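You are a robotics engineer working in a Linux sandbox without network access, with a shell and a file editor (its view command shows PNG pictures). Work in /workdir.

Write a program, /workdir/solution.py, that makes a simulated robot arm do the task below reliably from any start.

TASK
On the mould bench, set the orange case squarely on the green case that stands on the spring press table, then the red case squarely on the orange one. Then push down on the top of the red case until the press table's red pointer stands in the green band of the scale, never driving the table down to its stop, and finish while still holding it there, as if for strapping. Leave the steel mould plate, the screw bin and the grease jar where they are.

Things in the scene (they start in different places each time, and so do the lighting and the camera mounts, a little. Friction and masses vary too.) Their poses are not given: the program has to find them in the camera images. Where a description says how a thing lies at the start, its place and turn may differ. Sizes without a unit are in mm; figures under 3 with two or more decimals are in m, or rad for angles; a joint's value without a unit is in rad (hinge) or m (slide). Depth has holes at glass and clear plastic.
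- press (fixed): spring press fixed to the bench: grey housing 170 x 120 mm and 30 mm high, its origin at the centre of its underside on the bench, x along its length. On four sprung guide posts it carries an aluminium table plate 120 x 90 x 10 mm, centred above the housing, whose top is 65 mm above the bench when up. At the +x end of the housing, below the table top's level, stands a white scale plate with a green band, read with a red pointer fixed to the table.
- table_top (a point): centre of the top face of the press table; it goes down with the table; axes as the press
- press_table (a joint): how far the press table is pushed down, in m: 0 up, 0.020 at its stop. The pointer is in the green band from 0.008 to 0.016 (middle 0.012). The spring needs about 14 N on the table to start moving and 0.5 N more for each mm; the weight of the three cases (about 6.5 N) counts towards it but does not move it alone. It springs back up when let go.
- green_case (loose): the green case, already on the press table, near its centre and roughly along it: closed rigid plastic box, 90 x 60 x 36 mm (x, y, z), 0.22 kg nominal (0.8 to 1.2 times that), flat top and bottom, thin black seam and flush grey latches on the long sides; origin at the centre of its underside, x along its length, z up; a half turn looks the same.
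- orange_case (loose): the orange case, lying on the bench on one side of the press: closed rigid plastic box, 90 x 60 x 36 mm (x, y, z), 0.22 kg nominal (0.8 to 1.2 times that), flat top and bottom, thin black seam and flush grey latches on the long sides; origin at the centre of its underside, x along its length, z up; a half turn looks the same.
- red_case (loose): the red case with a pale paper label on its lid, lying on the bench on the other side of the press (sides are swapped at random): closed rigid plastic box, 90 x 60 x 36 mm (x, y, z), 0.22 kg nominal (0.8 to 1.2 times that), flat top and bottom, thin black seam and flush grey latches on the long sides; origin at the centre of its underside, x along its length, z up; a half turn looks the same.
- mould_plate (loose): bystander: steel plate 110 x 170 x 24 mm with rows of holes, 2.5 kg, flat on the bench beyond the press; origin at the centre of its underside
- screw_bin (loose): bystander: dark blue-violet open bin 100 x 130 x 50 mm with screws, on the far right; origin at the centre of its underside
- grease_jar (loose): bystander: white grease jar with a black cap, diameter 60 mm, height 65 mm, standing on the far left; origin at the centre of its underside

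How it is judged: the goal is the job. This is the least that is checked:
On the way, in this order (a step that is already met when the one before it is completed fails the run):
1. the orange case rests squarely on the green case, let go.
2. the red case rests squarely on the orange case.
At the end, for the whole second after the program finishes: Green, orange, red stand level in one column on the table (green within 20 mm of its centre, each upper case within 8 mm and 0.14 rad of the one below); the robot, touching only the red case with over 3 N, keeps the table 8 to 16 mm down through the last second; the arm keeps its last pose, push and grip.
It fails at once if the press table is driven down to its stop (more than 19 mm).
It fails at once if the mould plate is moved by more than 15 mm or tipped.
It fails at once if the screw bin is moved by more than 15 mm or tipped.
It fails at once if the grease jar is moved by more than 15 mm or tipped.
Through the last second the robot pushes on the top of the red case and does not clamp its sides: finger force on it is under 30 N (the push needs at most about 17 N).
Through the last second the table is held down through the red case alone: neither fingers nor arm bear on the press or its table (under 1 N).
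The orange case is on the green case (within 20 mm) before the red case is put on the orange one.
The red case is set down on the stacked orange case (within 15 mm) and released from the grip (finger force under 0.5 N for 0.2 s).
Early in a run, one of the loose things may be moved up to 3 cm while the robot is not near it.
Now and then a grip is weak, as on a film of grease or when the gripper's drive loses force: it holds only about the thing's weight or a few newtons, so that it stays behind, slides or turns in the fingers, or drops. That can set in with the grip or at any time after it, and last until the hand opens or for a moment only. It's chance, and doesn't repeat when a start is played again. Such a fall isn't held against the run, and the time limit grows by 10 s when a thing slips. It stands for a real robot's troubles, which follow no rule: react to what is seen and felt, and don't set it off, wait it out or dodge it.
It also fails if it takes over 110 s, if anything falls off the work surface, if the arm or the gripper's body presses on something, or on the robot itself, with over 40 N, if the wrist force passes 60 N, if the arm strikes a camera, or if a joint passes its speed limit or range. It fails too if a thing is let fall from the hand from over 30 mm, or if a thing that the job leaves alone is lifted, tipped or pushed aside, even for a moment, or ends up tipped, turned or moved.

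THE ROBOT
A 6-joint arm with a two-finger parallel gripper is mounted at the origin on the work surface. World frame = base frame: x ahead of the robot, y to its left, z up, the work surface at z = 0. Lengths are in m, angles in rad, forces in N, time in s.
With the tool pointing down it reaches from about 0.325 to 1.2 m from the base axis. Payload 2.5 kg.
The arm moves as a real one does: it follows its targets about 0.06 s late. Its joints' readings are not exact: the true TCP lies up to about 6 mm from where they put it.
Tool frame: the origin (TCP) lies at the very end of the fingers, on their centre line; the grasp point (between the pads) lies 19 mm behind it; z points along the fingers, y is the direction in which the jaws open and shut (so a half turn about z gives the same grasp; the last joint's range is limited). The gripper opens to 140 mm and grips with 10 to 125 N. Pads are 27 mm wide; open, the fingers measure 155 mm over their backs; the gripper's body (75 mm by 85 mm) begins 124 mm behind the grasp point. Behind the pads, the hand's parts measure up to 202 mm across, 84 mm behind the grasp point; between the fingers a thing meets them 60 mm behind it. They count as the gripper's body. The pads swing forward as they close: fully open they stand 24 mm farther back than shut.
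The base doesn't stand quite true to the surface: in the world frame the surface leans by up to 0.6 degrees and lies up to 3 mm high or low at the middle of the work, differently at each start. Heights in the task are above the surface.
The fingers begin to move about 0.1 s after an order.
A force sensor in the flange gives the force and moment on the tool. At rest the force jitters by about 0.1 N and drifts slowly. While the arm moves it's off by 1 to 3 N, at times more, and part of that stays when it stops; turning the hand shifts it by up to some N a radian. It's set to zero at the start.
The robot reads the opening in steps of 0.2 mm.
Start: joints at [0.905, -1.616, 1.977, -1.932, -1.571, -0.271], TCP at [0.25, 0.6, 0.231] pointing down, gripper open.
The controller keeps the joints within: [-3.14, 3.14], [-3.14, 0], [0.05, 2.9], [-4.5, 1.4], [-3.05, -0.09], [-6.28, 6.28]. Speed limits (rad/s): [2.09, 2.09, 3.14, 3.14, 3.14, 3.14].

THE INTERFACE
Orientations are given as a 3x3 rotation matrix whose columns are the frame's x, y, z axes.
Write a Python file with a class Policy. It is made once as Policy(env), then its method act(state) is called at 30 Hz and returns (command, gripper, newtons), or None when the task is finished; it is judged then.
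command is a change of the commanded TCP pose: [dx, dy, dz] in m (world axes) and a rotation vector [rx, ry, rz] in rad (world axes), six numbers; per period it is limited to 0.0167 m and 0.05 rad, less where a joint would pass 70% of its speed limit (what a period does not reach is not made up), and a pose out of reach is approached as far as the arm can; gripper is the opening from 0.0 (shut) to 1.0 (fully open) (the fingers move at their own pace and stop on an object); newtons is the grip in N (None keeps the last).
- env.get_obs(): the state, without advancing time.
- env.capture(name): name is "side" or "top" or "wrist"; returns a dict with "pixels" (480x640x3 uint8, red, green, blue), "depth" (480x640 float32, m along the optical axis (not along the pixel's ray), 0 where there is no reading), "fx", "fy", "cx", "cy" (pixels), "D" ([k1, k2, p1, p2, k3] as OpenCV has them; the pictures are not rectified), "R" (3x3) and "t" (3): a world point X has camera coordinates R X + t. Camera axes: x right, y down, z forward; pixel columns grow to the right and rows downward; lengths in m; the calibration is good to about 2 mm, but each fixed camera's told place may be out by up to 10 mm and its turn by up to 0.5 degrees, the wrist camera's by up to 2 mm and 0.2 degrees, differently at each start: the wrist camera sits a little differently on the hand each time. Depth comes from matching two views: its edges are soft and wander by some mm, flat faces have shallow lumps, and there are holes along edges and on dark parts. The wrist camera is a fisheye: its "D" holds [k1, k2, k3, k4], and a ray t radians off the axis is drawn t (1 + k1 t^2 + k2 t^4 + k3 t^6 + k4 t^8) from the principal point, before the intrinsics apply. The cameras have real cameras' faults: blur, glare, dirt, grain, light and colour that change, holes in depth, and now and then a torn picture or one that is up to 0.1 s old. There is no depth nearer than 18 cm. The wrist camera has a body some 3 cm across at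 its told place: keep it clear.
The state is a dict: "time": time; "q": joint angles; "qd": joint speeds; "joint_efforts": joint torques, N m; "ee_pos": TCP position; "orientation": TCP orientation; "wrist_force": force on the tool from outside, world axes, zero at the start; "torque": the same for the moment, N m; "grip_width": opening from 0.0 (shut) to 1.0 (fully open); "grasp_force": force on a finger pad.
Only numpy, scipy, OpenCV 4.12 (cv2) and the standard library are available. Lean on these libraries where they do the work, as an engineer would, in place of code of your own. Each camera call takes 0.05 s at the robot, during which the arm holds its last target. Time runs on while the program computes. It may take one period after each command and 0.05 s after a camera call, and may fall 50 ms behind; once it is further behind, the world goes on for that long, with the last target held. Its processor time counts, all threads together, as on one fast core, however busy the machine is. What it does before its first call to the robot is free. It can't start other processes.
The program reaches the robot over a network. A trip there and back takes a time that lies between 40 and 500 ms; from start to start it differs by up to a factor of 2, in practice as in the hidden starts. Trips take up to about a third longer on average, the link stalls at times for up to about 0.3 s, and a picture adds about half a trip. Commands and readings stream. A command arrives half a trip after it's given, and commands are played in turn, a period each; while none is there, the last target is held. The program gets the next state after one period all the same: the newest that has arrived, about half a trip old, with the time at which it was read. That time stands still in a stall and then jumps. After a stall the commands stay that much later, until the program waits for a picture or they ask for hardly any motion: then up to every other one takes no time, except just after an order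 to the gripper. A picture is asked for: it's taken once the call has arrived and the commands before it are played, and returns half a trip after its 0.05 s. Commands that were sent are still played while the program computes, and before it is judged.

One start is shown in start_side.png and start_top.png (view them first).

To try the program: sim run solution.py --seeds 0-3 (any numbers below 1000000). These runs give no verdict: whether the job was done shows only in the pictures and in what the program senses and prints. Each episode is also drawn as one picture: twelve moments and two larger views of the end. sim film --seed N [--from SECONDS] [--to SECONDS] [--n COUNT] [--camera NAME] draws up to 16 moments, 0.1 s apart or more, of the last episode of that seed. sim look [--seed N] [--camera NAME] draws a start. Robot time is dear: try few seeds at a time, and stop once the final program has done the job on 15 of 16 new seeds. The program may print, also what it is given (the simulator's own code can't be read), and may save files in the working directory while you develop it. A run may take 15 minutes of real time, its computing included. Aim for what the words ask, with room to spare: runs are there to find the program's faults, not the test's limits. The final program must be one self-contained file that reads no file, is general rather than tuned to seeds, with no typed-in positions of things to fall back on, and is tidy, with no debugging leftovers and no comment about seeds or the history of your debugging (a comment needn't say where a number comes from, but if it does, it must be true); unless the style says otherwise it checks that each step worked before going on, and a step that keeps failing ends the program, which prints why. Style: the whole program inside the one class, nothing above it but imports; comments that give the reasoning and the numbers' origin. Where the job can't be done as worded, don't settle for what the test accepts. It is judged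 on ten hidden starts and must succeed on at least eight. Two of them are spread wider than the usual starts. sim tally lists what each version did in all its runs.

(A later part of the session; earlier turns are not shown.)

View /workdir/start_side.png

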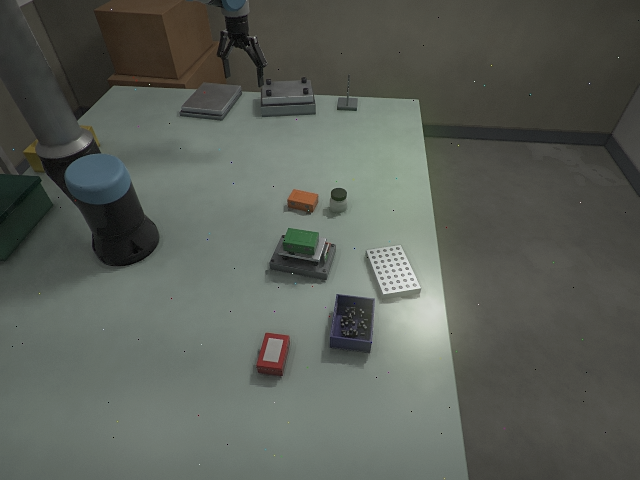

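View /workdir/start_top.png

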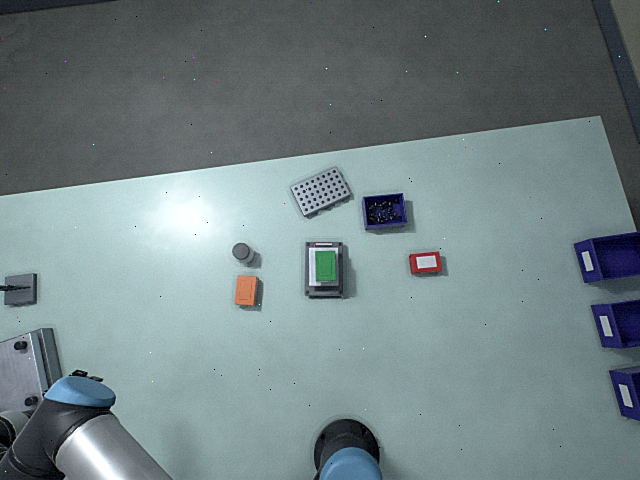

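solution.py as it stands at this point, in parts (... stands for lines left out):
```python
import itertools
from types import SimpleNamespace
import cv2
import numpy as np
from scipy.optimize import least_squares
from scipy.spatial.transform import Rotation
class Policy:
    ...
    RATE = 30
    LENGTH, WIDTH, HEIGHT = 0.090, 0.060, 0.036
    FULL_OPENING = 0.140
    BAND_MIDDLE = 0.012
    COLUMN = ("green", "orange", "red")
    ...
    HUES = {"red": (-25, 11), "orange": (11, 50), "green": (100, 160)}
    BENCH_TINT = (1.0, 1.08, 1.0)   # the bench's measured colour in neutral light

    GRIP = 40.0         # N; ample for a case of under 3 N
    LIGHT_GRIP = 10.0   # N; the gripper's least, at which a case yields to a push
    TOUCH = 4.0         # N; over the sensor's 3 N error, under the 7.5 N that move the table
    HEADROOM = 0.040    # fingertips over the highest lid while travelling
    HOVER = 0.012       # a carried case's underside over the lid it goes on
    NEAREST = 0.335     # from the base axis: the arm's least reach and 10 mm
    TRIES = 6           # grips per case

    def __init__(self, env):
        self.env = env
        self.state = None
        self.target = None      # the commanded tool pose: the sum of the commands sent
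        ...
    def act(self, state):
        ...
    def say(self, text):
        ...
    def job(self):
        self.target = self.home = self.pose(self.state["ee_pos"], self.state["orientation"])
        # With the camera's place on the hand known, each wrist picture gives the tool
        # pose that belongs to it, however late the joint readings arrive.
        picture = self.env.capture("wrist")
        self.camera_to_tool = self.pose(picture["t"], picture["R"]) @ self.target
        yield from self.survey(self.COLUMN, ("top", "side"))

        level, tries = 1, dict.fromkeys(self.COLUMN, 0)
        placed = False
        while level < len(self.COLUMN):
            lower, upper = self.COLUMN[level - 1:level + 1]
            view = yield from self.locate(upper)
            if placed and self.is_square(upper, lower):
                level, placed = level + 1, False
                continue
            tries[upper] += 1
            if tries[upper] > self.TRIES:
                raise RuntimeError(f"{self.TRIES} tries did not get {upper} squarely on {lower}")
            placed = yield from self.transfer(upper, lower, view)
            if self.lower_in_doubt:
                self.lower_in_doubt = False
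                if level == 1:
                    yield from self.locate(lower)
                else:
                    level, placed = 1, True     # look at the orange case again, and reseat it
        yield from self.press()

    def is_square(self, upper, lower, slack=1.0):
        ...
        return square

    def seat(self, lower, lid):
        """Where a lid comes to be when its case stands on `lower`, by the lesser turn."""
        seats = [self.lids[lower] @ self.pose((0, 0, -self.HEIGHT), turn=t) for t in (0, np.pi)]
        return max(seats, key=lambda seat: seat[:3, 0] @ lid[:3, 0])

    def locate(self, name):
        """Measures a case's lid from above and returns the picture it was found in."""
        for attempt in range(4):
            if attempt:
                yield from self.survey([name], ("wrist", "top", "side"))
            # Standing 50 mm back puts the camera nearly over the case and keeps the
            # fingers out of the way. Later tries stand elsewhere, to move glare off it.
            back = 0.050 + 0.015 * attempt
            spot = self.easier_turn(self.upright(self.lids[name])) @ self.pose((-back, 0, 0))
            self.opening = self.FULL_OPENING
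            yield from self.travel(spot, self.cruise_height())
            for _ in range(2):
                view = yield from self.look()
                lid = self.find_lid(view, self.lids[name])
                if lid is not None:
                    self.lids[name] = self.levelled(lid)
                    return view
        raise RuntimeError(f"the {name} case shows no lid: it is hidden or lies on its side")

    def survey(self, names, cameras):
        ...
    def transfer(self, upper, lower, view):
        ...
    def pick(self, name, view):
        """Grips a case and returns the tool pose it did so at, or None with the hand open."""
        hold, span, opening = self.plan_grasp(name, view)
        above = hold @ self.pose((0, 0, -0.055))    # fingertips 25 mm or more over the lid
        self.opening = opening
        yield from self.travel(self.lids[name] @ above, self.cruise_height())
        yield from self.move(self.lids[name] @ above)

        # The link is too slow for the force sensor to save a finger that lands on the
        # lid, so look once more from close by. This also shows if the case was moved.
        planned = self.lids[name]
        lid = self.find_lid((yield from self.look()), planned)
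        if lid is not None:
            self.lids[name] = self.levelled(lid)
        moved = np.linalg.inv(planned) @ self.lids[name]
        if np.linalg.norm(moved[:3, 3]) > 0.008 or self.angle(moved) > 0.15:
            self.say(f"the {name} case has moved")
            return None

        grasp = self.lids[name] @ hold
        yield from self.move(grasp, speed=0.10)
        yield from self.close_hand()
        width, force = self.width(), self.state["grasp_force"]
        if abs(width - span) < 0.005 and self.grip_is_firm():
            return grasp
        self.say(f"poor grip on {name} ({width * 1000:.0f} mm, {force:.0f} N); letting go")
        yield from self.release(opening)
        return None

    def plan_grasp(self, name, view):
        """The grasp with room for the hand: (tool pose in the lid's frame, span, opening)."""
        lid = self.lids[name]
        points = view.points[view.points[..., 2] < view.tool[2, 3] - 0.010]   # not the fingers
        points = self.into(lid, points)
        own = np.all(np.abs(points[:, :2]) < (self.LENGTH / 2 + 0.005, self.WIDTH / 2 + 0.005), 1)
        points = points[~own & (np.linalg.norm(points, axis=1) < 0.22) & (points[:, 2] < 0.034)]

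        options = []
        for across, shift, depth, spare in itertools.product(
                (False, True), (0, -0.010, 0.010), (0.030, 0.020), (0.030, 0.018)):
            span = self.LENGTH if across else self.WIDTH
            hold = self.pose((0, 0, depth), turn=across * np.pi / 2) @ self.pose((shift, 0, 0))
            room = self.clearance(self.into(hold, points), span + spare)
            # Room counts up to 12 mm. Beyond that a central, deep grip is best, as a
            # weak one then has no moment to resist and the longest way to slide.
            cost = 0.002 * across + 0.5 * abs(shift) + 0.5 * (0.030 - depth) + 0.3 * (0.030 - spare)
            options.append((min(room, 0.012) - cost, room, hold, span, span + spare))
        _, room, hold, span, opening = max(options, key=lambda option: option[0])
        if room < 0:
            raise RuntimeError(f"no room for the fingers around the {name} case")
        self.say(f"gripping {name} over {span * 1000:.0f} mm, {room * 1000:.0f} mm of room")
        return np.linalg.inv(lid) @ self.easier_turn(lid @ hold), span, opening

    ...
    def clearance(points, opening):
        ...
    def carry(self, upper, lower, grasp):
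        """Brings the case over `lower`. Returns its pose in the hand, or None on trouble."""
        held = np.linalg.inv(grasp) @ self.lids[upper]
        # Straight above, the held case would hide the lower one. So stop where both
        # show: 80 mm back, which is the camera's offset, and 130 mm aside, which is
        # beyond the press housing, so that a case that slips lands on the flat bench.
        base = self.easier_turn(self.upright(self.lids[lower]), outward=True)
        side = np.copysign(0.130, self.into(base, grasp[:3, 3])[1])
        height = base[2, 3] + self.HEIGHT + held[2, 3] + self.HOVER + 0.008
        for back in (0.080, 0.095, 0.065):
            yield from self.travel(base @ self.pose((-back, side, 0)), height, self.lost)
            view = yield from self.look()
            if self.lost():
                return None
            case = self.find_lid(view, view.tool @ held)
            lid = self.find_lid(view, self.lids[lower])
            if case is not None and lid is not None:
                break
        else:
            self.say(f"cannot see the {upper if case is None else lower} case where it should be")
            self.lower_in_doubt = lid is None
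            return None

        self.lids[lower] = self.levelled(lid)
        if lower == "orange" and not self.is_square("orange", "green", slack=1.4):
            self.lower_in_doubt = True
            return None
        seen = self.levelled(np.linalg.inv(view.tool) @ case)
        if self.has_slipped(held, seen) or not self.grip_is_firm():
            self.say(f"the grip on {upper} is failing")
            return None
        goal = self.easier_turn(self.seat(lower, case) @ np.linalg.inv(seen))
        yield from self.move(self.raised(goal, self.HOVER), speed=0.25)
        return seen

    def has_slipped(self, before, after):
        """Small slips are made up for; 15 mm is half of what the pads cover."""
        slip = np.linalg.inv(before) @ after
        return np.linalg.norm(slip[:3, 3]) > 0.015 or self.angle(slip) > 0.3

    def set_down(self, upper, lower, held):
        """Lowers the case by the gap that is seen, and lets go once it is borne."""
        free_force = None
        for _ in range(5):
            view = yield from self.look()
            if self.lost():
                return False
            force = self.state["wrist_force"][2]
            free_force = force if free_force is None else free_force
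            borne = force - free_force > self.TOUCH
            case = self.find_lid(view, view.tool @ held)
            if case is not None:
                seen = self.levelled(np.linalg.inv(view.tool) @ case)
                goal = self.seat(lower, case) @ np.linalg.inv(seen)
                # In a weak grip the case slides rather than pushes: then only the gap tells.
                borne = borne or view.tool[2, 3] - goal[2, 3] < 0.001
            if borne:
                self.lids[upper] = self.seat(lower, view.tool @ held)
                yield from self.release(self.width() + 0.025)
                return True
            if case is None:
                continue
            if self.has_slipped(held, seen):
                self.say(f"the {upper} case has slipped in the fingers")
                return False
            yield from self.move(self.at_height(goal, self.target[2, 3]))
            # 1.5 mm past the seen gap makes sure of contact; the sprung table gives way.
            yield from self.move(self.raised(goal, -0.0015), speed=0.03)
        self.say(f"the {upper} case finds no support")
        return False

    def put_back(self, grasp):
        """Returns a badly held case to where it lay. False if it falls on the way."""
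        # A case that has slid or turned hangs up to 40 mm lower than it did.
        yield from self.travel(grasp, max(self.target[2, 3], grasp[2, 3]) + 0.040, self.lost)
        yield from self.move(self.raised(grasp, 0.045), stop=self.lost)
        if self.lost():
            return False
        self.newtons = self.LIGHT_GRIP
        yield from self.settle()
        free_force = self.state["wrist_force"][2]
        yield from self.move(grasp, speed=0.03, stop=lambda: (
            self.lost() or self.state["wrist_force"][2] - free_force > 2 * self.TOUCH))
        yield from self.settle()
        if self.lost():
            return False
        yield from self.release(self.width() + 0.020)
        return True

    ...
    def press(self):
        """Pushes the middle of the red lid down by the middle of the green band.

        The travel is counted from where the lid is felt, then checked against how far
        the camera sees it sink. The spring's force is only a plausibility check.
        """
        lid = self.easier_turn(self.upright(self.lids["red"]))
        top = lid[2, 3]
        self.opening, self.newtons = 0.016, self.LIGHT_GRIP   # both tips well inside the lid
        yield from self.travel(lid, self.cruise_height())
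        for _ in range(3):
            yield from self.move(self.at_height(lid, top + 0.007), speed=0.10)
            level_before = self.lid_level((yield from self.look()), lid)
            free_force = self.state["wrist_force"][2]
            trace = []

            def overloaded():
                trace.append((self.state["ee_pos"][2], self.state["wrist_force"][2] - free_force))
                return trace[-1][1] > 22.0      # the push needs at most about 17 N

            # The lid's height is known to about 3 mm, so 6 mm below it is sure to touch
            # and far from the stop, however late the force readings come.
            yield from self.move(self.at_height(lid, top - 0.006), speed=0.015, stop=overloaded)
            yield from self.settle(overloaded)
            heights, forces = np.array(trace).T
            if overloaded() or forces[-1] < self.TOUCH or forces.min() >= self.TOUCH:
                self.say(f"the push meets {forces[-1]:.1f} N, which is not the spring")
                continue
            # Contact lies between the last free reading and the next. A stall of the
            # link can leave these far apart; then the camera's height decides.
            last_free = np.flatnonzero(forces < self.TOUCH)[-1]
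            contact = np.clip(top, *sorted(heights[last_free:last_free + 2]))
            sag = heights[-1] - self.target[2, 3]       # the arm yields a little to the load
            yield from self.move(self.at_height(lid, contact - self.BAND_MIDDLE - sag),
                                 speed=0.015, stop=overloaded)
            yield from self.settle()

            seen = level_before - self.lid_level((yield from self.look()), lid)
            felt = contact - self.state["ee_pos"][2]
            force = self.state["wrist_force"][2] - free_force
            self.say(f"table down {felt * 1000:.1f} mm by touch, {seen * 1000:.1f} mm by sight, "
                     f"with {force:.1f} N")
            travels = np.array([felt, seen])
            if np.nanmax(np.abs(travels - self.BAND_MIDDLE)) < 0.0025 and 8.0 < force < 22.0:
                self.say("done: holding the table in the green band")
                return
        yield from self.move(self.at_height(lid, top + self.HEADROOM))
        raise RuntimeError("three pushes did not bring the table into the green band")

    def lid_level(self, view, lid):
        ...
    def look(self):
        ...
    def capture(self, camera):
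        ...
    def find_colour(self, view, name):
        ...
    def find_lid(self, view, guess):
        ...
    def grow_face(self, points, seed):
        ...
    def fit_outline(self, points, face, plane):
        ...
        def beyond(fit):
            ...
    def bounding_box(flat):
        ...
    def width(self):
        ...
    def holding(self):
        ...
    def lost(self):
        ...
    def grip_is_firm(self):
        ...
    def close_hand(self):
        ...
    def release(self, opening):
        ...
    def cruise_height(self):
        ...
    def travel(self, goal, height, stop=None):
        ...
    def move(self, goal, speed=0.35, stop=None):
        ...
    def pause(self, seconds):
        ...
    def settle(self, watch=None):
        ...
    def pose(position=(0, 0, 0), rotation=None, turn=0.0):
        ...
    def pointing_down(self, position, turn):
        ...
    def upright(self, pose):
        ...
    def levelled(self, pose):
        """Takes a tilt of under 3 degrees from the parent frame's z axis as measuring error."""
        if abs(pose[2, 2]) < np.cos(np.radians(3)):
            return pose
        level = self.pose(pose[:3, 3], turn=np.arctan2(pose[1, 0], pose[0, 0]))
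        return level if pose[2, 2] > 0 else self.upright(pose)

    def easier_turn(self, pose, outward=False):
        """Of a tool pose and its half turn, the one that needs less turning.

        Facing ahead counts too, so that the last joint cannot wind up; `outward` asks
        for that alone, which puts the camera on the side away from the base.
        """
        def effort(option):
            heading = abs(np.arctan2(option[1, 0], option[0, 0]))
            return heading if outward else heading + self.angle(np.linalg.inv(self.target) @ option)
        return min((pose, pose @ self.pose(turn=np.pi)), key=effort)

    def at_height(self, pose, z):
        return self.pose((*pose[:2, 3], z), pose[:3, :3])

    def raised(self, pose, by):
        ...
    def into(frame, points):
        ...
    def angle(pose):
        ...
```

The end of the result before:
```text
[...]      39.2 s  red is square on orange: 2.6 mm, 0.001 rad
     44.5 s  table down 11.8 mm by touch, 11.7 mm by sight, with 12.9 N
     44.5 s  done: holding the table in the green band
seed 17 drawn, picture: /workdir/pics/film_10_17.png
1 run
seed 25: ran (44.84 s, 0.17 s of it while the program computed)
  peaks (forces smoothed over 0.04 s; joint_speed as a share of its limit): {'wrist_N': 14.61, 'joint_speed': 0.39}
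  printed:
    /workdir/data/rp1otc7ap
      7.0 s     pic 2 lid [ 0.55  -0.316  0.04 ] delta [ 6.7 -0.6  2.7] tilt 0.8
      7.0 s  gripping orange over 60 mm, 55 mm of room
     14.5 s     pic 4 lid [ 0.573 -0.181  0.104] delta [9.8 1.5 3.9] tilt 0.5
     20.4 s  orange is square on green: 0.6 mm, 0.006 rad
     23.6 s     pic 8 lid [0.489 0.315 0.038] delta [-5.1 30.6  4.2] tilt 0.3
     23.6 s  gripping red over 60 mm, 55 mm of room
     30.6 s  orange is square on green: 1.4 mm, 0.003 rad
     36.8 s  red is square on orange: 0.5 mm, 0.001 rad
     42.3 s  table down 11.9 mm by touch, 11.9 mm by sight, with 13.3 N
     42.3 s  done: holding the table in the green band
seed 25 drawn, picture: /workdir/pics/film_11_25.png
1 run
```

```bash
cd /workdir; cat > rp.py <<'E'
import pickle,glob,numpy as np,cv2
from solution import Policy
np.set_printoptions(precision=1,suppress=True,linewidth=170)
class Env:
    def capture(s,n): return s.c
    def get_obs(s): return s.st
e=Env(); P=Policy(e)
def load(d,k):
    n,c,st,lids,log=pickle.load(open(f'data/{d}/000.pkl','rb')); P.rays={}
    P.camera_to_tool=P.pose(c['t'],c['R'])@P.pose(st['ee_pos'],st['orientation'])
    n,c,st,lids,log=pickle.load(open(f'data/{d}/{k:03d}.pkl','rb')); e.c,e.st=c,st; P.lids=dict(lids)
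    v=P.capture(n); P.target=v.tool; return v
def tile(v,s=2,sl=np.s_[100:330,190:450]):
    z=v.points[...,2]; dd=cv2.applyColorMap(np.clip(np.nan_to_num(z)/.22*255,0,255).astype('u1'),cv2.COLORMAP_TURBO)*~np.isnan(z)[...,None]
    return cv2.resize(np.hstack([v.pixels[sl][...,::-1],dd[sl]]),None,fx=s,fy=s,interpolation=0)
E
python3 - <<'E'
from rp import *
d='rqfoz9st3'
v=load(d,2); L=P.levelled(P.find_lid(v,P.lids['orange']))
pts=v.points[v.points[...,2]<v.tool[2,3]-.01]; q=P.into(L,pts); q=q[(np.linalg.norm(q,axis=1)<.22)&(q[:,2]<.026)&~((abs(q[:,0])<.05)&(abs(q[:,1])<.035))]
print(len(q)); print(q[::max(1,len(q)//30)]*1e3)
cv2.imwrite('m.png',np.vstack([np.hstack([tile(load(d,k),1.7) for k in ks]) for ks in ((2,4),(8,10),(7,13))]))
for d in ['r17992249712','r17992249710','rj9xp_48u','rx8xoo7on','rqfoz9st3','rp1otc7ap']:
    k=12 if d=='r17992249710' else 10
    v=load(d,k); g=P.lids['orange']; L=P.find_lid(v,g); print(d,P.into(v.tool,L[:3,3])*1e3,(P.into(v.tool,L[:3,3])-P.into(v.tool,g[:3,3]))*1e3)
E
```

View /workdir/m.png

```text
28
[[   0.2   36.7   24.1]
 [  -1.9   36.6   22.9]
 [  -4.2   36.5   22.3]
 [  -6.4   36.5   22.2]
 [  -9.    37.    24.8]
 [ -51.4   26.5   25.9]
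 [ -50.4   28.2   21.1]
 [ -50.4   30.6   21.1]
 [ -80.5 -113.8    2.8]
 [ -89.2  133.2   23.4]
 [ -88.3  134.6   20.7]
 [ -81.9  128.1    0.8]
 [ -81.9  130.7    0.7]
 [ -85.2  137.9   10.5]
 [ -85.5  137.5    3.6]
 [ -94.7  152.7   22.7]
 [ -95.8  153.5   18.2]
 [ -98.3  156.3   17.6]
 [-100.8  159.1   17. ]
 [ -66.2  -85.8  -80.6]
 [ -67.9  -85.8  -81.1]
 [ -69.5  -85.8  -81.5]
 [-112.  -112.    14.4]
 [-114.4 -112.    13.8]
 [-136.7 -115.8   22. ]
 [-142.5 -119.    22.3]
 [-147.6 -121.8   21.1]
 [-155.8 -127.5   20.1]]
r17992249712 [ 79.2 129.7  25.9] [-1.  -0.2  0.1]
r17992249710 [  80.3 -128.3   25.8] [ 0.2  1.4 -0. ]
rj9xp_48u [ 78.9 129.2  25.3] [-1.3 -0.7 -0.5]
rx8xoo7on [  81.1 -129.4   26.7] [1.  0.6 0.9]
rqfoz9st3 [  81.  -128.6   26.2] [0.8 1.2 0.4]
rp1otc7ap [ 79.4 129.4  26. ] [-0.8 -0.7  0.3]
```

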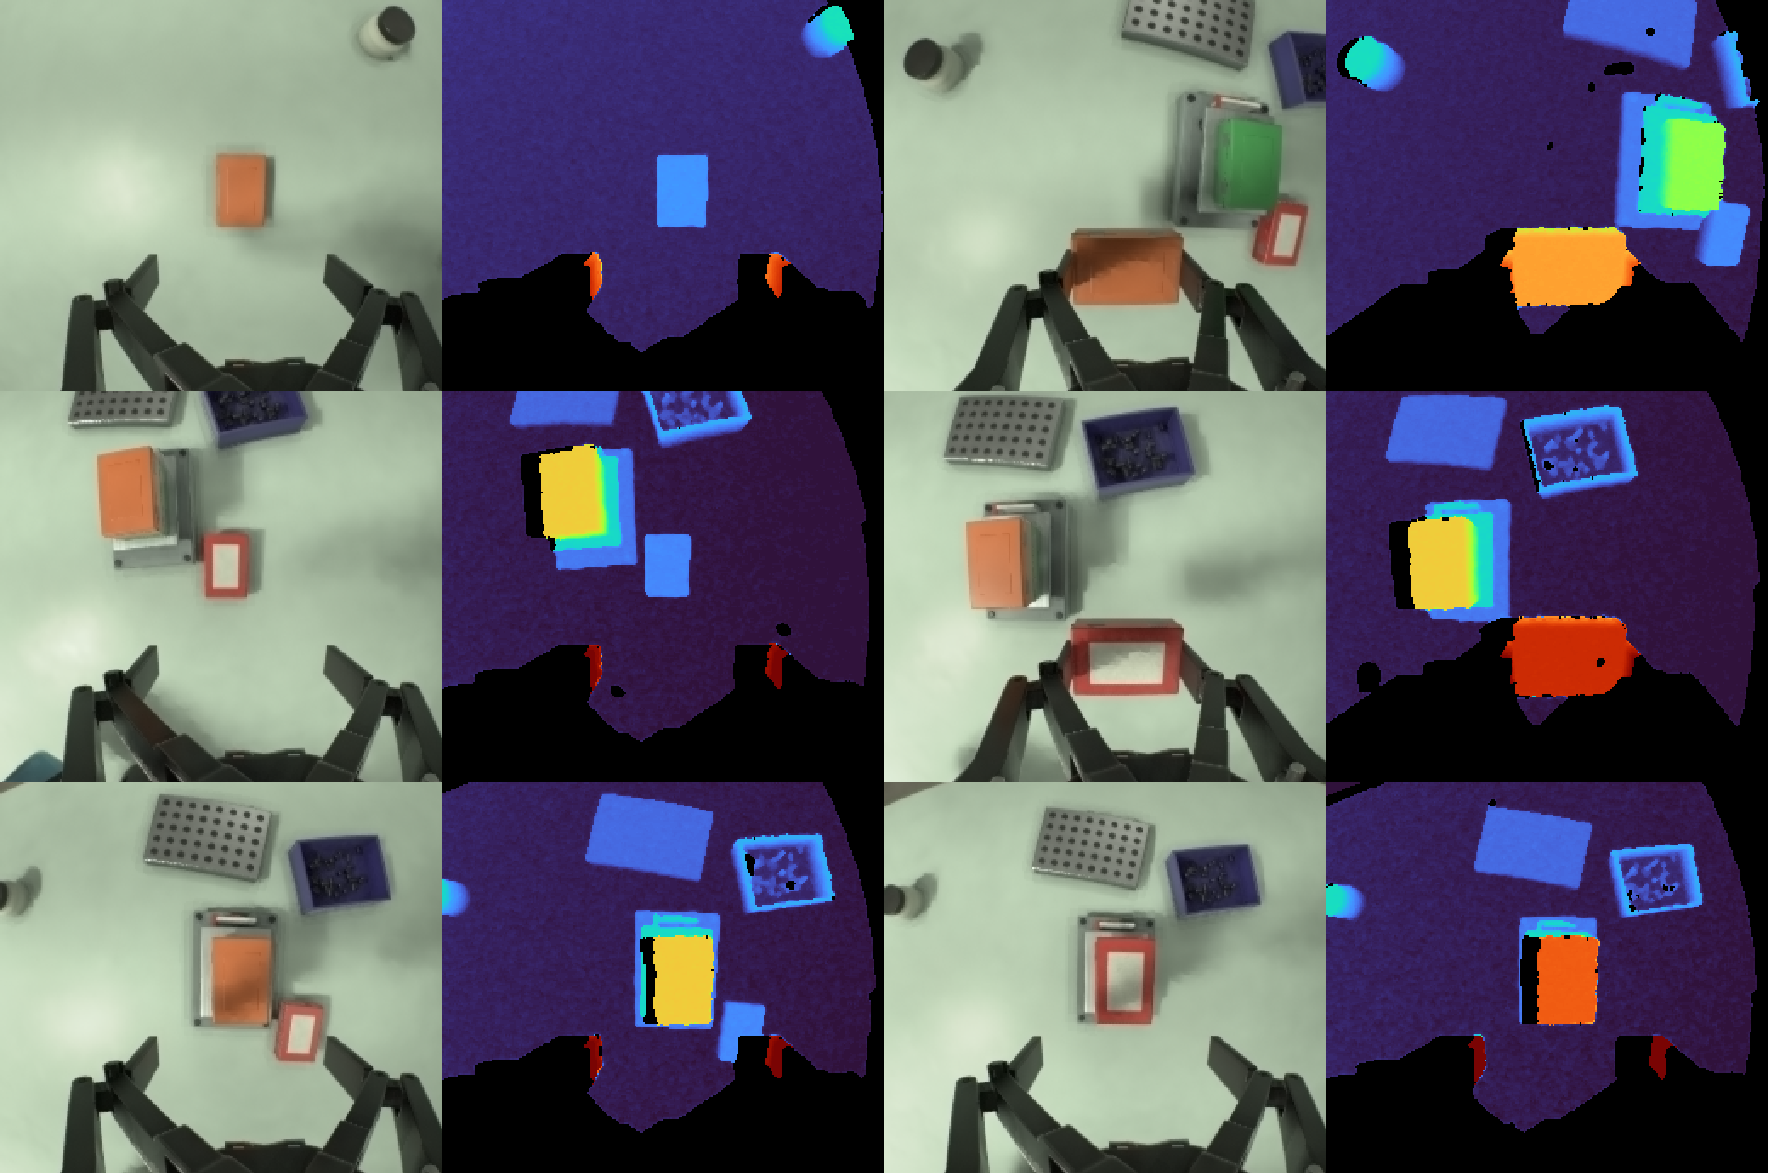

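```bash
cd /workdir; python3 - <<'E'
s=open('solution.py').read()
def rep(a,b):
    global s
    assert s.count(a)==1,a
    s=s.replace(a,b)
rep('''        points = view.points[view.points[..., 2] < view.tool[2, 3] - 0.010]   # not the fingers
        points = self.into(lid, points)
        own = np.all(np.abs(points[:, :2]) < (self.LENGTH / 2 + 0.005, self.WIDTH / 2 + 0.005), 1)
        points = points[~own & (np.linalg.norm(points, axis=1) < 0.22) & (points[:, 2] < 0.034)]
''','''        points = self.into(lid, view.points)
        # Soft depth edges smear the case by up to 7 mm and leave one-pixel slivers.
        own = np.all(np.abs(points[..., :2]) < (self.LENGTH / 2 + 0.008, self.WIDTH / 2 + 0.008), -1)
        fingers = view.points[..., 2] > view.tool[2, 3] - 0.010
        nearby = (np.linalg.norm(points, axis=-1) < 0.22) & (points[..., 2] < 0.029)
        other = (nearby & ~own & ~fingers).astype(np.uint8)
        points = points[cv2.erode(other, np.ones((2, 2))) > 0]
''')
rep('''        return np.linalg.inv(lid) @ self.easier_turn(lid @ hold), span, opening
''','''        later = self.target if span == self.WIDTH else self.viewpoint("green", lid, span)
        return np.linalg.inv(lid) @ self.easier_turn(lid @ hold, later), span, opening
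''')
rep('''        # Straight above, the held case would hide the lower one. So stop where both
        # show: 80 mm back, which is the camera's offset, and 130 mm aside, which is
        # beyond the press housing, so that a case that slips lands on the flat bench.
        base = self.easier_turn(self.upright(self.lids[lower]), outward=True)
        side = np.copysign(0.130, self.into(base, grasp[:3, 3])[1])
        height = base[2, 3] + self.HEIGHT + held[2, 3] + self.HOVER + 0.008
        for back in (0.080, 0.095, 0.065):
            yield from self.travel(base @ self.pose((-back, side, 0)), height, self.lost)
''','''        stop = self.viewpoint(lower, grasp, self.width())
        height = stop[2, 3] + self.HEIGHT + held[2, 3] + self.HOVER + 0.008
        for shift in (0, -0.015, 0.015):
            yield from self.travel(stop @ self.pose((shift, 0, 0)), height, self.lost)
''')
rep('''        goal = self.easier_turn(self.seat(lower, case) @ np.linalg.inv(seen))
        yield from self.move(self.raised(goal, self.HOVER), speed=0.25)
        return seen
''','''        goal = self.seat(lower, case) @ np.linalg.inv(seen)
        yield from self.move(self.raised(goal, self.HOVER), speed=0.25)
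        return seen

    def viewpoint(self, lower, origin, span):
        """Where a case that comes from `origin` stops, to be seen together with `lower`.

        Straight above, it would hide that case. 130 mm aside it is beyond the press
        housing, so that if it slips it lands on the flat bench. The hand is already
        turned as for setting down, which keeps the camera's errors the same, and
        `lower` lies ahead of the fingers, near the camera's 80 mm offset.
        """
        base = self.easier_turn(self.upright(self.lids[lower]), self.pointing_down((0, 0, 0), 0))
        side = np.copysign(1, self.into(base, origin[:3, 3])[1])
        if span < (self.LENGTH + self.WIDTH) / 2:
            return base @ self.pose((-0.080, side * 0.130, 0))
        return base @ self.pose((0, side * 0.130, 0), turn=-side * np.pi / 2)
''')
rep('''    def easier_turn(self, pose, outward=False):
        """Of a tool pose and its half turn, the one that needs less turning.

        Facing ahead counts too, so that the last joint cannot wind up; `outward` asks
        for that alone, which puts the camera on the side away from the base.
        """
        def effort(option):
            heading = abs(np.arctan2(option[1, 0], option[0, 0]))
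            return heading if outward else heading + self.angle(np.linalg.inv(self.target) @ option)
''','''    def easier_turn(self, pose, other):
        """Of a tool pose and its half turn, the one that is turned less from another pose.

        The turn away from facing ahead counts too, so that the last joint does not wind up.
        """
        def effort(option):
            heading = np.arctan2(option[1, 0], option[0, 0])
            return abs(heading) + self.angle(np.linalg.inv(other) @ option)
''')
rep('''            spot = self.easier_turn(self.upright(self.lids[name])) @ self.pose((-back, 0, 0))
            self.opening = self.FULL_OPENING
            yield from self.travel(spot, self.cruise_height())
''','''            spot = self.easier_turn(self.upright(self.lids[name]), self.target)
            self.opening = self.FULL_OPENING
            yield from self.travel(spot @ self.pose((-back, 0, 0)), self.cruise_height())
''')
rep('self.easier_turn(self.upright(self.lids["red"]))','self.easier_turn(self.upright(self.lids["red"]), self.target)')
open('solution.py','w').write(s)
E
cat > goff.py <<'E'
from rp import *
import sys,os
for d in sys.argv[1:]:
    for k in range(3,len(os.listdir('data/'+d))):
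        v=load(d,k)
        if v.tool is None: continue
        g=P.lids['green']; t=P.into(g,v.tool[:3,3])
        if abs(t[1])<.01 and abs(abs(t[0])-.05)<.01:
            q=P.into(g,v.points); m=((abs(q[...,2]-.071)<.003)&(abs(q[...,0])<.12)&(abs(q[...,1])<.095)).astype('u1'); m=cv2.morphologyEx(m,cv2.MORPH_OPEN,np.ones((2,2)))>0
            c,ab,a=P.bounding_box(q[m][:,:2]); print(d,k,np.array(c)*1e3,np.array(ab)*1e3); break
E
python3 goff.py r17992249712 r17992249710 rj9xp_48u rx8xoo7on rqfoz9st3 rp1otc7ap
cat solution.py devtail.py > dev.py; for s in 17 21 27 29; do sim run dev.py --seeds $s; done
```

```text
r17992249712 7 [nan nan] [nan nan]
r17992249710 9 [nan nan] [nan nan]
rj9xp_48u 7 [ 9.5 -7.3] [177.9 124.8]
rx8xoo7on 7 [  1.1 -11.2] [176.7 123.8]
rqfoz9st3 7 [ 4.1 -3.4] [173.1 121.9]
rp1otc7ap 7 [nan nan] [nan nan]
seed 17: ran (39.37 s, 0.18 s of it while the program computed)
  peaks (forces smoothed over 0.04 s; joint_speed as a share of its limit): {'wrist_N': 13.49, 'joint_speed': 0.33}
  printed:
    /workdir/data/r7jfa_51l
      3.2 s     pic 2 lid [0.41  0.352 0.042] delta [ 7.  -1.9  1.3] tilt 0.2
      3.2 s  gripping orange over 60 mm, 1000 mm of room
      9.7 s     pic 4 lid [ 0.544 -0.098  0.104] delta [10.5 -5.   4.3] tilt 0.2
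     15.4 s  orange is square on green: 0.8 mm, 0.016 rad
     16.9 s     pic 8 lid [ 0.45  -0.193  0.037] delta [26.7 10.8  3.6] tilt 0.1
     16.9 s  gripping red over 90 mm, 30 mm of room
     24.4 s  orange is square on green: 0.4 mm, 0.006 rad
     31.7 s  red is square on orange: 2.7 mm, 0.017 rad
     37.0 s  table down 11.8 mm by touch, 11.3 mm by sight, with 12.4 N
     37.0 s  done: holding the table in the green band
seed 17 drawn, picture: /workdir/pics/film_12_17.png
1 run
seed 21: ran (39.22 s, 0.18 s of it while the program computed)
  peaks (forces smoothed over 0.04 s; joint_speed as a share of its limit): {'wrist_N': 14.54, 'joint_speed': 0.35}
  printed:
    /workdir/data/rip8ncqku
      6.3 s     pic 2 lid [ 0.456 -0.216  0.042] delta [-8.4 -3.9  5.4] tilt 0.5
      6.3 s  gripping orange over 60 mm, 67 mm of room
     13.7 s     pic 4 lid [ 0.515 -0.049  0.105] delta [-7.1 -5.3  3.5] tilt 0.4
     19.0 s  orange is square on green: 0.4 mm, 0.010 rad
     21.2 s     pic 8 lid [0.579 0.26  0.038] delta [ 9.5 -6.2  2.7] tilt 0.7
     21.2 s  gripping red over 60 mm, 84 mm of room
     26.9 s  orange is square on green: 0.8 mm, 0.003 rad
     32.3 s  red is square on orange: 0.5 mm, 0.000 rad
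     37.1 s  table down 11.9 mm by touch, 11.4 mm by sight, with 14.4 N
     37.1 s  done: holding the table in the green band
seed 21 drawn, picture: /workdir/pics/film_13_21.png
1 run
seed 27: ran (49.43 s, 0.24 s of it while the program computed)
  peaks (forces smoothed over 0.04 s; joint_speed as a share of its limit): {'wrist_N': 15.29, 'joint_speed': 0.43}
  printed:
    /workdir/data/r77haj4x4
      3.4 s     pic 2 lid [0.41  0.407 0.04 ] delta [-6.8  8.2  5. ] tilt 0.5
      3.4 s  gripping orange over 60 mm, 1000 mm of room
      5.4 s     pic 3 lid [0.425 0.392 0.04 ] delta [ 14.8 -14.7   0.2] tilt 0.4
      5.4 s  the orange case has moved
      7.3 s  gripping orange over 60 mm, 1000 mm of room
     15.5 s     pic 6 lid [ 0.468 -0.121  0.102] delta [-3.8  4.4  1.6] tilt 0.5
     21.4 s  orange is square on green: 1.8 mm, 0.014 rad
     23.8 s     pic 10 lid [ 0.636 -0.278  0.038] delta [-1.4  6.3  0.2] tilt 0.7
     23.8 s  gripping red over 90 mm, 47 mm of room
     33.9 s  orange is square on green: 1.4 mm, 0.019 rad
     41.5 s  red is square on orange: 2.7 mm, 0.003 rad
     46.9 s  table down 11.9 mm by touch, 12.0 mm by sight, with 14.2 N
     46.9 s  done: holding the table in the green band
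seed 27 drawn, picture: /workdir/pics/film_14_27.png
1 run
seed 29: ran (35.79 s, 0.22 s of it while the program computed)
  peaks (forces smoothed over 0.04 s; joint_speed as a share of its limit): {'wrist_N': 14.65, 'joint_speed': 0.34}
  printed:
    /workdir/data/rljfvmwt_
      3.3 s     pic 2 lid [0.376 0.307 0.036] delta [26.5  2.7  3.1] tilt 0.9
      3.3 s  gripping orange over 60 mm, 1000 mm of room
     10.8 s     pic 4 lid [ 0.439 -0.109  0.105] delta [-0.5  3.6  2.1] tilt 0.9
     15.9 s  orange is square on green: 0.4 mm, 0.003 rad
     17.5 s     pic 8 lid [ 0.635 -0.167  0.041] delta [0.7 2.7 4.3] tilt 0.6
     17.5 s  gripping red over 60 mm, 27 mm of room
     23.7 s  orange is square on green: 1.0 mm, 0.005 rad
     28.8 s  red is square on orange: 0.4 mm, 0.011 rad
     33.7 s  table down 11.9 mm by touch, 11.7 mm by sight, with 12.6 N
     33.7 s  done: holding the table in the green band
seed 29 drawn, picture: /workdir/pics/film_15_29.png
1 run
```

```bash
cd /workdir; python3 - <<'E'
s=open('solution.py').read()
def rep(a,b):
    global s
    assert s.count(a)==1,a
    s=s.replace(a,b)
rep('''    HOVER = 0.012       # a carried case's underside over the lid it goes on
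''','''    HOVER = 0.027       # a carried case over the lid it goes on: as far as it can slide
''')
rep("self.HOVER + 0.008","self.HOVER")
rep("view = yield from self.locate(upper)","view = yield from self.locate(upper, keep_turn=placed)")
rep('''    def locate(self, name):
        """Measures a case's lid from above and returns the picture it was found in."""
''','''    def locate(self, name, keep_turn=False):
        """Measures a case's lid from above and returns the picture it was found in.

        The hand turns along the case, ready to grip it. To check a case just set down it
        keeps its turn instead, so that the camera errs as it did for the case below.
        """
''')
rep('''            spot = self.easier_turn(self.upright(self.lids[name]), self.target)
''','''            spot = self.easier_turn(self.upright(self.lids[name]), self.target)
            if keep_turn:
                spot[:3, :3] = self.upright(self.target)[:3, :3]
''')
rep("slack=1.4","slack=1.6")
rep('''        hold, span, opening = self.plan_grasp(name, view)
''','''        hold, span, opening, room = self.plan_grasp(name, view)
        if room < 0:
            self.say(f"no room for the fingers around the {name} case")
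            return None
        self.say(f"gripping {name} over {span * 1000:.0f} mm")
''')
rep('''        if room < 0:
            raise RuntimeError(f"no room for the fingers around the {name} case")
        self.say(f"gripping {name} over {span * 1000:.0f} mm, {room * 1000:.0f} mm of room")
''','')
rep("later), span, opening","later), span, opening, room")
rep('''"""The grasp with room for the hand: (tool pose in the lid's frame, span, opening)."""''','''"""The best grasp: (tool pose in the lid's frame, span, opening, room for the hand)."""''')
rep("(False, True), (0, -0.010, 0.010), (0.030, 0.020), (0.030, 0.018)):","(False, True), (0, -0.008, 0.008, -0.016, 0.016), (0.030, 0.020), (0.030, 0.020, 0.012)):")
rep("0.3 * (0.030 - spare)","0.4 * (0.030 - spare)")
a=s.index("    def has_slipped"); b=s.index("    def put_back")
s=s[:a]+'''    def set_down(self, upper, lower, held):
        """Lowers the case by the gap that is seen, and lets go once it is borne."""
        free_force = None
        for _ in range(6):
            view = yield from self.look()
            if self.lost():
                return False
            force = self.state["wrist_force"][2]
            free_force = force if free_force is None else free_force
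            felt = force - free_force > self.TOUCH
            case = self.find_lid(view, view.tool @ held)
            if case is not None:
                held = self.levelled(np.linalg.inv(view.tool) @ case)
            elif not felt:
                continue
            goal = self.seat(lower, view.tool @ held) @ np.linalg.inv(held)
            gap = view.tool[2, 3] - goal[2, 3]
            if held[2, 2] < np.cos(self.MOST_TILT):
                self.say(f"the {upper} case has turned in the fingers")
                return False
            # In a weak grip the case slides rather than pushes: then only the gap tells.
            if gap < (0.004 if felt else 0.001):
                if gap < -0.003:    # let the table back up first, or it would toss the column
                    yield from self.move(self.raised(self.target, -gap), speed=0.03)
                self.lids[upper] = goal @ held
                yield from self.release(self.width() + 0.025)
                return True
            yield from self.move(self.at_height(goal, self.target[2, 3]))
            # 1.5 mm past the gap makes sure of contact; the sprung table gives way. Steps
            # of 16 mm keep it off its stop even if the case has just slid down unseen.
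            yield from self.move(self.raised(self.target, -min(gap + 0.0015, 0.016)), speed=0.035)
        self.say(f"the {upper} case finds no support")
        return False

'''+s[b:]
rep('''        if self.has_slipped(held, seen) or not self.grip_is_firm():
''','''        # Small slips are made up for; 15 mm is half of what the pads cover.
        slid = np.linalg.norm(seen[:3, 3] - held[:3, 3]) > 0.015
        if slid or seen[2, 2] < np.cos(self.MOST_TILT) or not self.grip_is_firm():
''')
rep('''    NEAREST =''','''    MOST_TILT = 0.3     # of a case in the hand; beyond it the pads would reach below the case
    NEAREST =''')
rep("grasp, speed=0.03, stop","grasp, speed=0.025, stop")
open('solution.py','w').write(s)
E
cat > inj1.py <<'E'

Dev = Policy
class Policy(Dev):
    # fault 1: orange let slip 15 mm into the lift; 2: grip reported weak at the stop; 3: orange set down 7 mm off; 4: red grip fails at hover
    n=0; drop=0; dropped=False
    def act(s, st):
        r=super().act(st)
        if r is None: return r
        if s.n==1 and not s.dropped and s.opening==0 and s.target[2,3]>.012 and s.incarry: s.dropped=True; s.drop=14
        if s.drop: s.drop-=1; return r[0],.6,r[2]
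        return r
    incarry=False
    def carry(s,*a):
        s.n+=1; s.incarry=True
        r=yield from super().carry(*a)
        s.incarry=False
        return r
    def grip_is_firm(s): return super().grip_is_firm() and not (s.incarry and s.n==2)
    def release(s,o):
        if s.n==3 and s.target[2,3]>.08: yield from s.move(s.target@s.pose((.003,0,-.002))); yield from s.move(s.target@s.pose((.005,.005,0),turn=.1))
        yield from super().release(o)
E
cat > inj2.py <<'E'

Dev = Policy
class Policy(Dev):
    # fault 1: orange left leaning on the press housing; 2: orange ends 8 mm off but passes the first check; 3: red turned at hover
    n=0; fake=False
    def set_down(s,u,l,h):
        s.n+=1
        if s.n==1:
            g=s.lids['green']; side=1 if s.first[1]>g[1,3] else -1
            b=s.upright(s.target); side*=np.sign(b[1,1])
            p=b@s.pose((0,side*.098,0),turn=np.pi/2); yield from s.move(p)
            yield from s.move(s.at_height(p,g[2,3]-.071+.006+.004),speed=.1); yield from s.pause(.5)
            yield from s.release(.085); s.opening=0; yield from s.pause(1.2); return False
        return (yield from super().set_down(u,l,h))
    def pick(s,n,v):
        s.first=s.lids[n][:3,3].copy(); return (yield from super().pick(n,v))
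    def release(s,o):
        if s.n==2 and not s.fake and s.target[2,3]>.08: s.fake=1; yield from s.move(s.target@s.pose((0,0,-.003))); yield from s.move(s.target@s.pose((.006,.007,0)))
        yield from super().release(o)
    def is_square(s,*a,**k):
        r=super().is_square(*a,**k)
        if s.fake==1: s.fake=2; return True
        return r
E
cat solution.py devtail.py inj1.py > dev1.py; cat solution.py devtail.py inj2.py > dev2.py; sim run dev1.py --seeds 30; sim run dev2.py --seeds 21
```

```text
seed 30: ran (90.38 s, 0.19 s of it while the program computed)
  peaks (forces smoothed over 0.04 s; joint_speed as a share of its limit): {'wrist_N': 14.85, 'joint_speed': 0.38}
  printed:
    /workdir/data/rsyt11alw
      6.9 s     pic 2 lid [ 0.616 -0.269  0.038] delta [7.7 0.8 0.3] tilt 0.4
      6.9 s  gripping orange over 90 mm
     16.4 s     pic 4 lid [ 0.429 -0.096  0.1  ] delta [ 7.9  2.7 -0.7] tilt 0.3
     23.6 s  orange is square on green: 0.7 mm, 0.001 rad
     26.2 s     pic 9 lid [0.563 0.248 0.035] delta [-11.6  28.4   0.9] tilt 0.4
     26.2 s  gripping red over 90 mm
     36.6 s  orange is square on green: 1.2 mm, 0.008 rad
     36.6 s  the grip on red is failing
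     49.8 s  gripping red over 90 mm
     60.0 s  orange is square on green: 1.8 mm, 0.033 rad
     67.9 s     pic 18 lid [ 0.423 -0.101  0.172] delta [-5.7 -7.1 -0.1] tilt 0.6
     67.9 s  red is not square on orange: 9.1 mm, 0.110 rad
     67.9 s  gripping red over 60 mm
     74.9 s  orange is square on green: 0.9 mm, 0.009 rad
     82.3 s  red is square on orange: 0.4 mm, 0.010 rad
     87.8 s  table down 11.8 mm by touch, 11.9 mm by sight, with 14.2 N
     87.8 s  done: holding the table in the green band
seed 30 drawn, picture: /workdir/pics/film_16_30.png
1 run
seed 21: ran (33.82 s, 0.2 s of it while the program computed)
  peaks (forces smoothed over 0.04 s; joint_speed as a share of its limit): {'wrist_N': 21.56, 'joint_speed': 0.35}
  printed:
    /workdir/data/r10ye1e58
      6.3 s     pic 2 lid [ 0.456 -0.215  0.041] delta [-8.7 -3.5  5.3] tilt 0.6
      6.3 s  gripping orange over 60 mm
     13.8 s     pic 4 lid [ 0.515 -0.049  0.104] delta [-6.9 -5.6  3.4] tilt 0.5
     21.2 s  the orange case has slipped out of the hand
     25.5 s     NO LID pic 6 near [ 0.473 -0.148  0.089]
     26.1 s     NO LID pic 7 near [ 0.473 -0.148  0.089]
     27.4 s     NO LID pic 9 near [ 0.475 -0.15   0.092]
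     28.0 s     NO LID pic 10 near [ 0.475 -0.15   0.092]
     29.2 s     NO LID pic 12 near [ 0.475 -0.15   0.092]
     29.9 s     NO LID pic 13 near [ 0.475 -0.15   0.092]
     31.1 s     NO LID pic 15 near [ 0.474 -0.148  0.091]
     31.7 s     NO LID pic 16 near [ 0.474 -0.148  0.091]
     31.7 s  giving up: the orange case shows no lid: it is hidden or lies on its side
seed 21 drawn, picture: /workdir/pics/film_17_21.png
1 run
```

View /workdir/pics/film_17_21.png

```bash
cd /workdir; python3 - <<'E'
from rp import *
cv2.imwrite('m.png',np.vstack([np.hstack([tile(load(d,k),1.7) for d,k in ks]) for ks in ((('r10ye1e58',5),('r10ye1e58',6)),(('rsyt11alw',2),('rsyt11alw',9)),(('r77haj4x4',10),('rsyt11alw',4)))]))
for d,k,n in (('rsyt11alw',2,'orange'),('rsyt11alw',9,'red'),('r77haj4x4',10,'red')):
    v=load(d,k); P.lids[n]=P.levelled(P.find_lid(v,P.lids[n])); old=Policy.clearance; R=[]
    P.clearance=lambda p,o:(R.append(old(p,o)),R[-1])[1]
    P.plan_grasp(n,v); print((np.array(R)*1e3).reshape(10,6))
E
```

View /workdir/m.png

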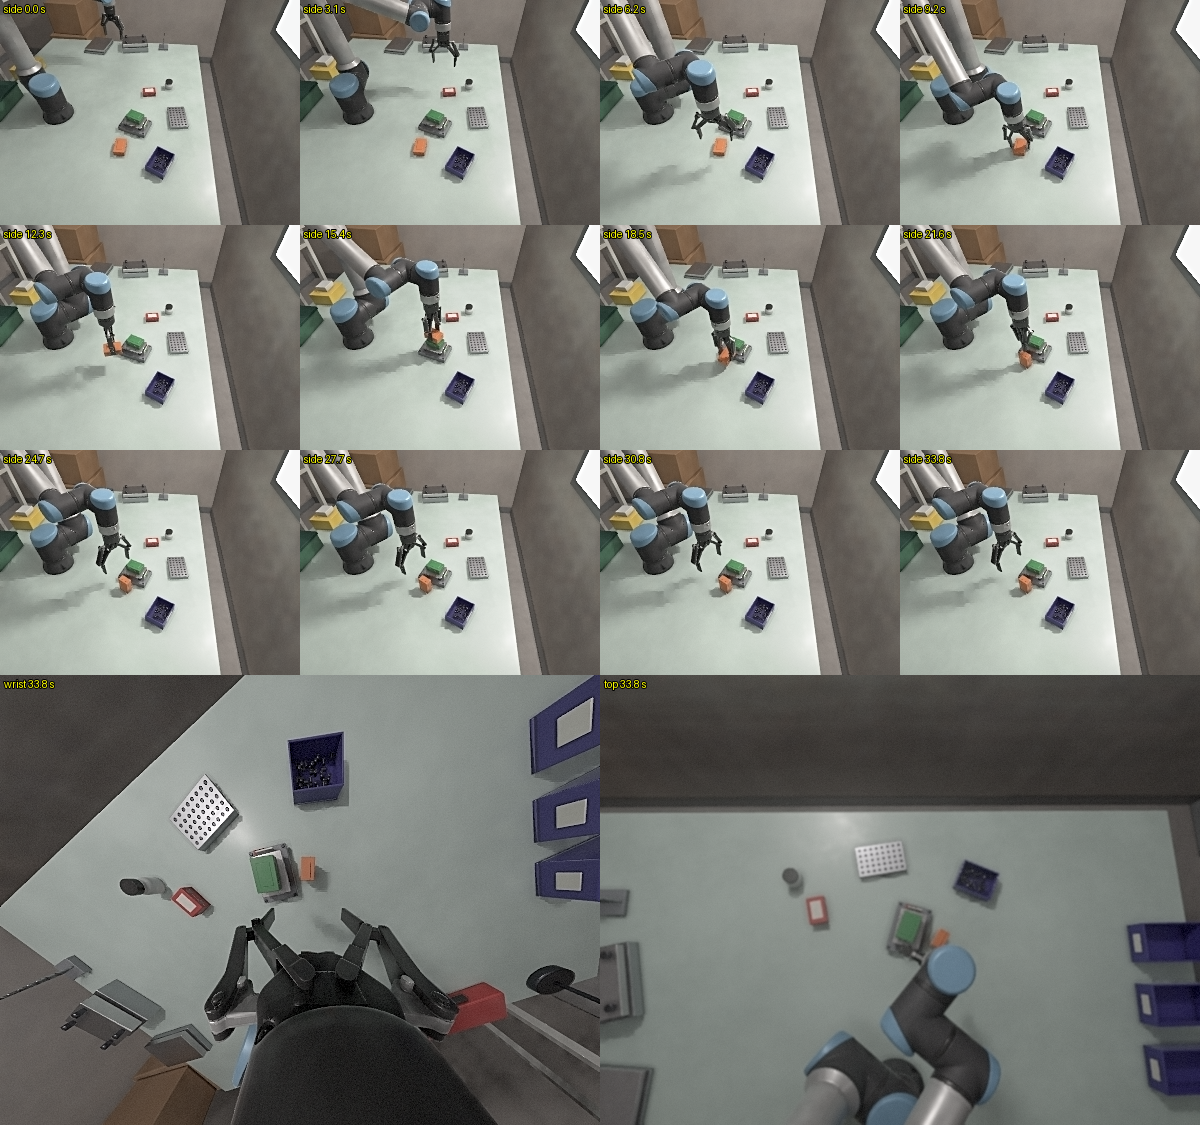

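```text
[[-6.  -1.   3.   8.6 13.6 17.6]
 [-5.4 -0.7  3.   8.6 13.6 17.6]
 [-6.  -1.   3.   8.6 13.6 17.6]
 [-4.7 -0.1  3.4  8.7 13.7 17.6]
 [-5.9 -1.   3.   8.6 13.6 17.6]
 [46.7 46.7 46.7 50.5 50.5 50.5]
 [54.7 54.7 54.7 58.5 58.5 58.5]
 [38.7 38.7 38.7 42.5 42.5 42.5]
 [62.7 62.7 62.7 66.5 66.5 66.5]
 [30.7 30.7 30.7 34.5 34.5 34.5]]
[[-9.7 -6.3 -3.6 -3.2  1.4  5.1]
 [-9.7 -6.3 -3.6 -3.2  1.4  5.1]
 [-9.3 -5.7 -3.1 -3.2  1.4  5.1]
 [-8.8 -5.8 -3.4 -3.   1.4  5.1]
 [-8.2 -5.3 -2.5 -2.3  2.   5.1]
 [52.  52.  52.  52.9 52.9 52.9]
 [60.  60.  60.  60.9 60.9 60.9]
 [44.  44.  44.  44.9 44.9 44.9]
 [68.  68.  68.  68.9 68.9 68.9]
 [36.  36.  36.  36.9 36.9 36.9]]
[[-6.3 -1.3  2.7  8.3 13.3 17.3]
 [-2.1  0.5  2.7  8.3 13.3 17.3]
 [-6.3 -1.3  2.7  8.3 13.3 17.3]
 [ 2.9  4.   5.9 10.2 13.3 17.3]
 [-6.3 -1.3  2.7  8.3 13.3 17.3]
 [46.7 46.7 46.7 49.2 49.2 49.2]
 [54.7 54.7 54.7 57.2 57.2 57.2]
 [38.7 38.7 38.7 41.2 41.2 41.2]
 [62.7 62.7 62.7 65.2 65.2 65.2]
 [30.7 30.7 30.7 33.2 33.2 33.2]]
```

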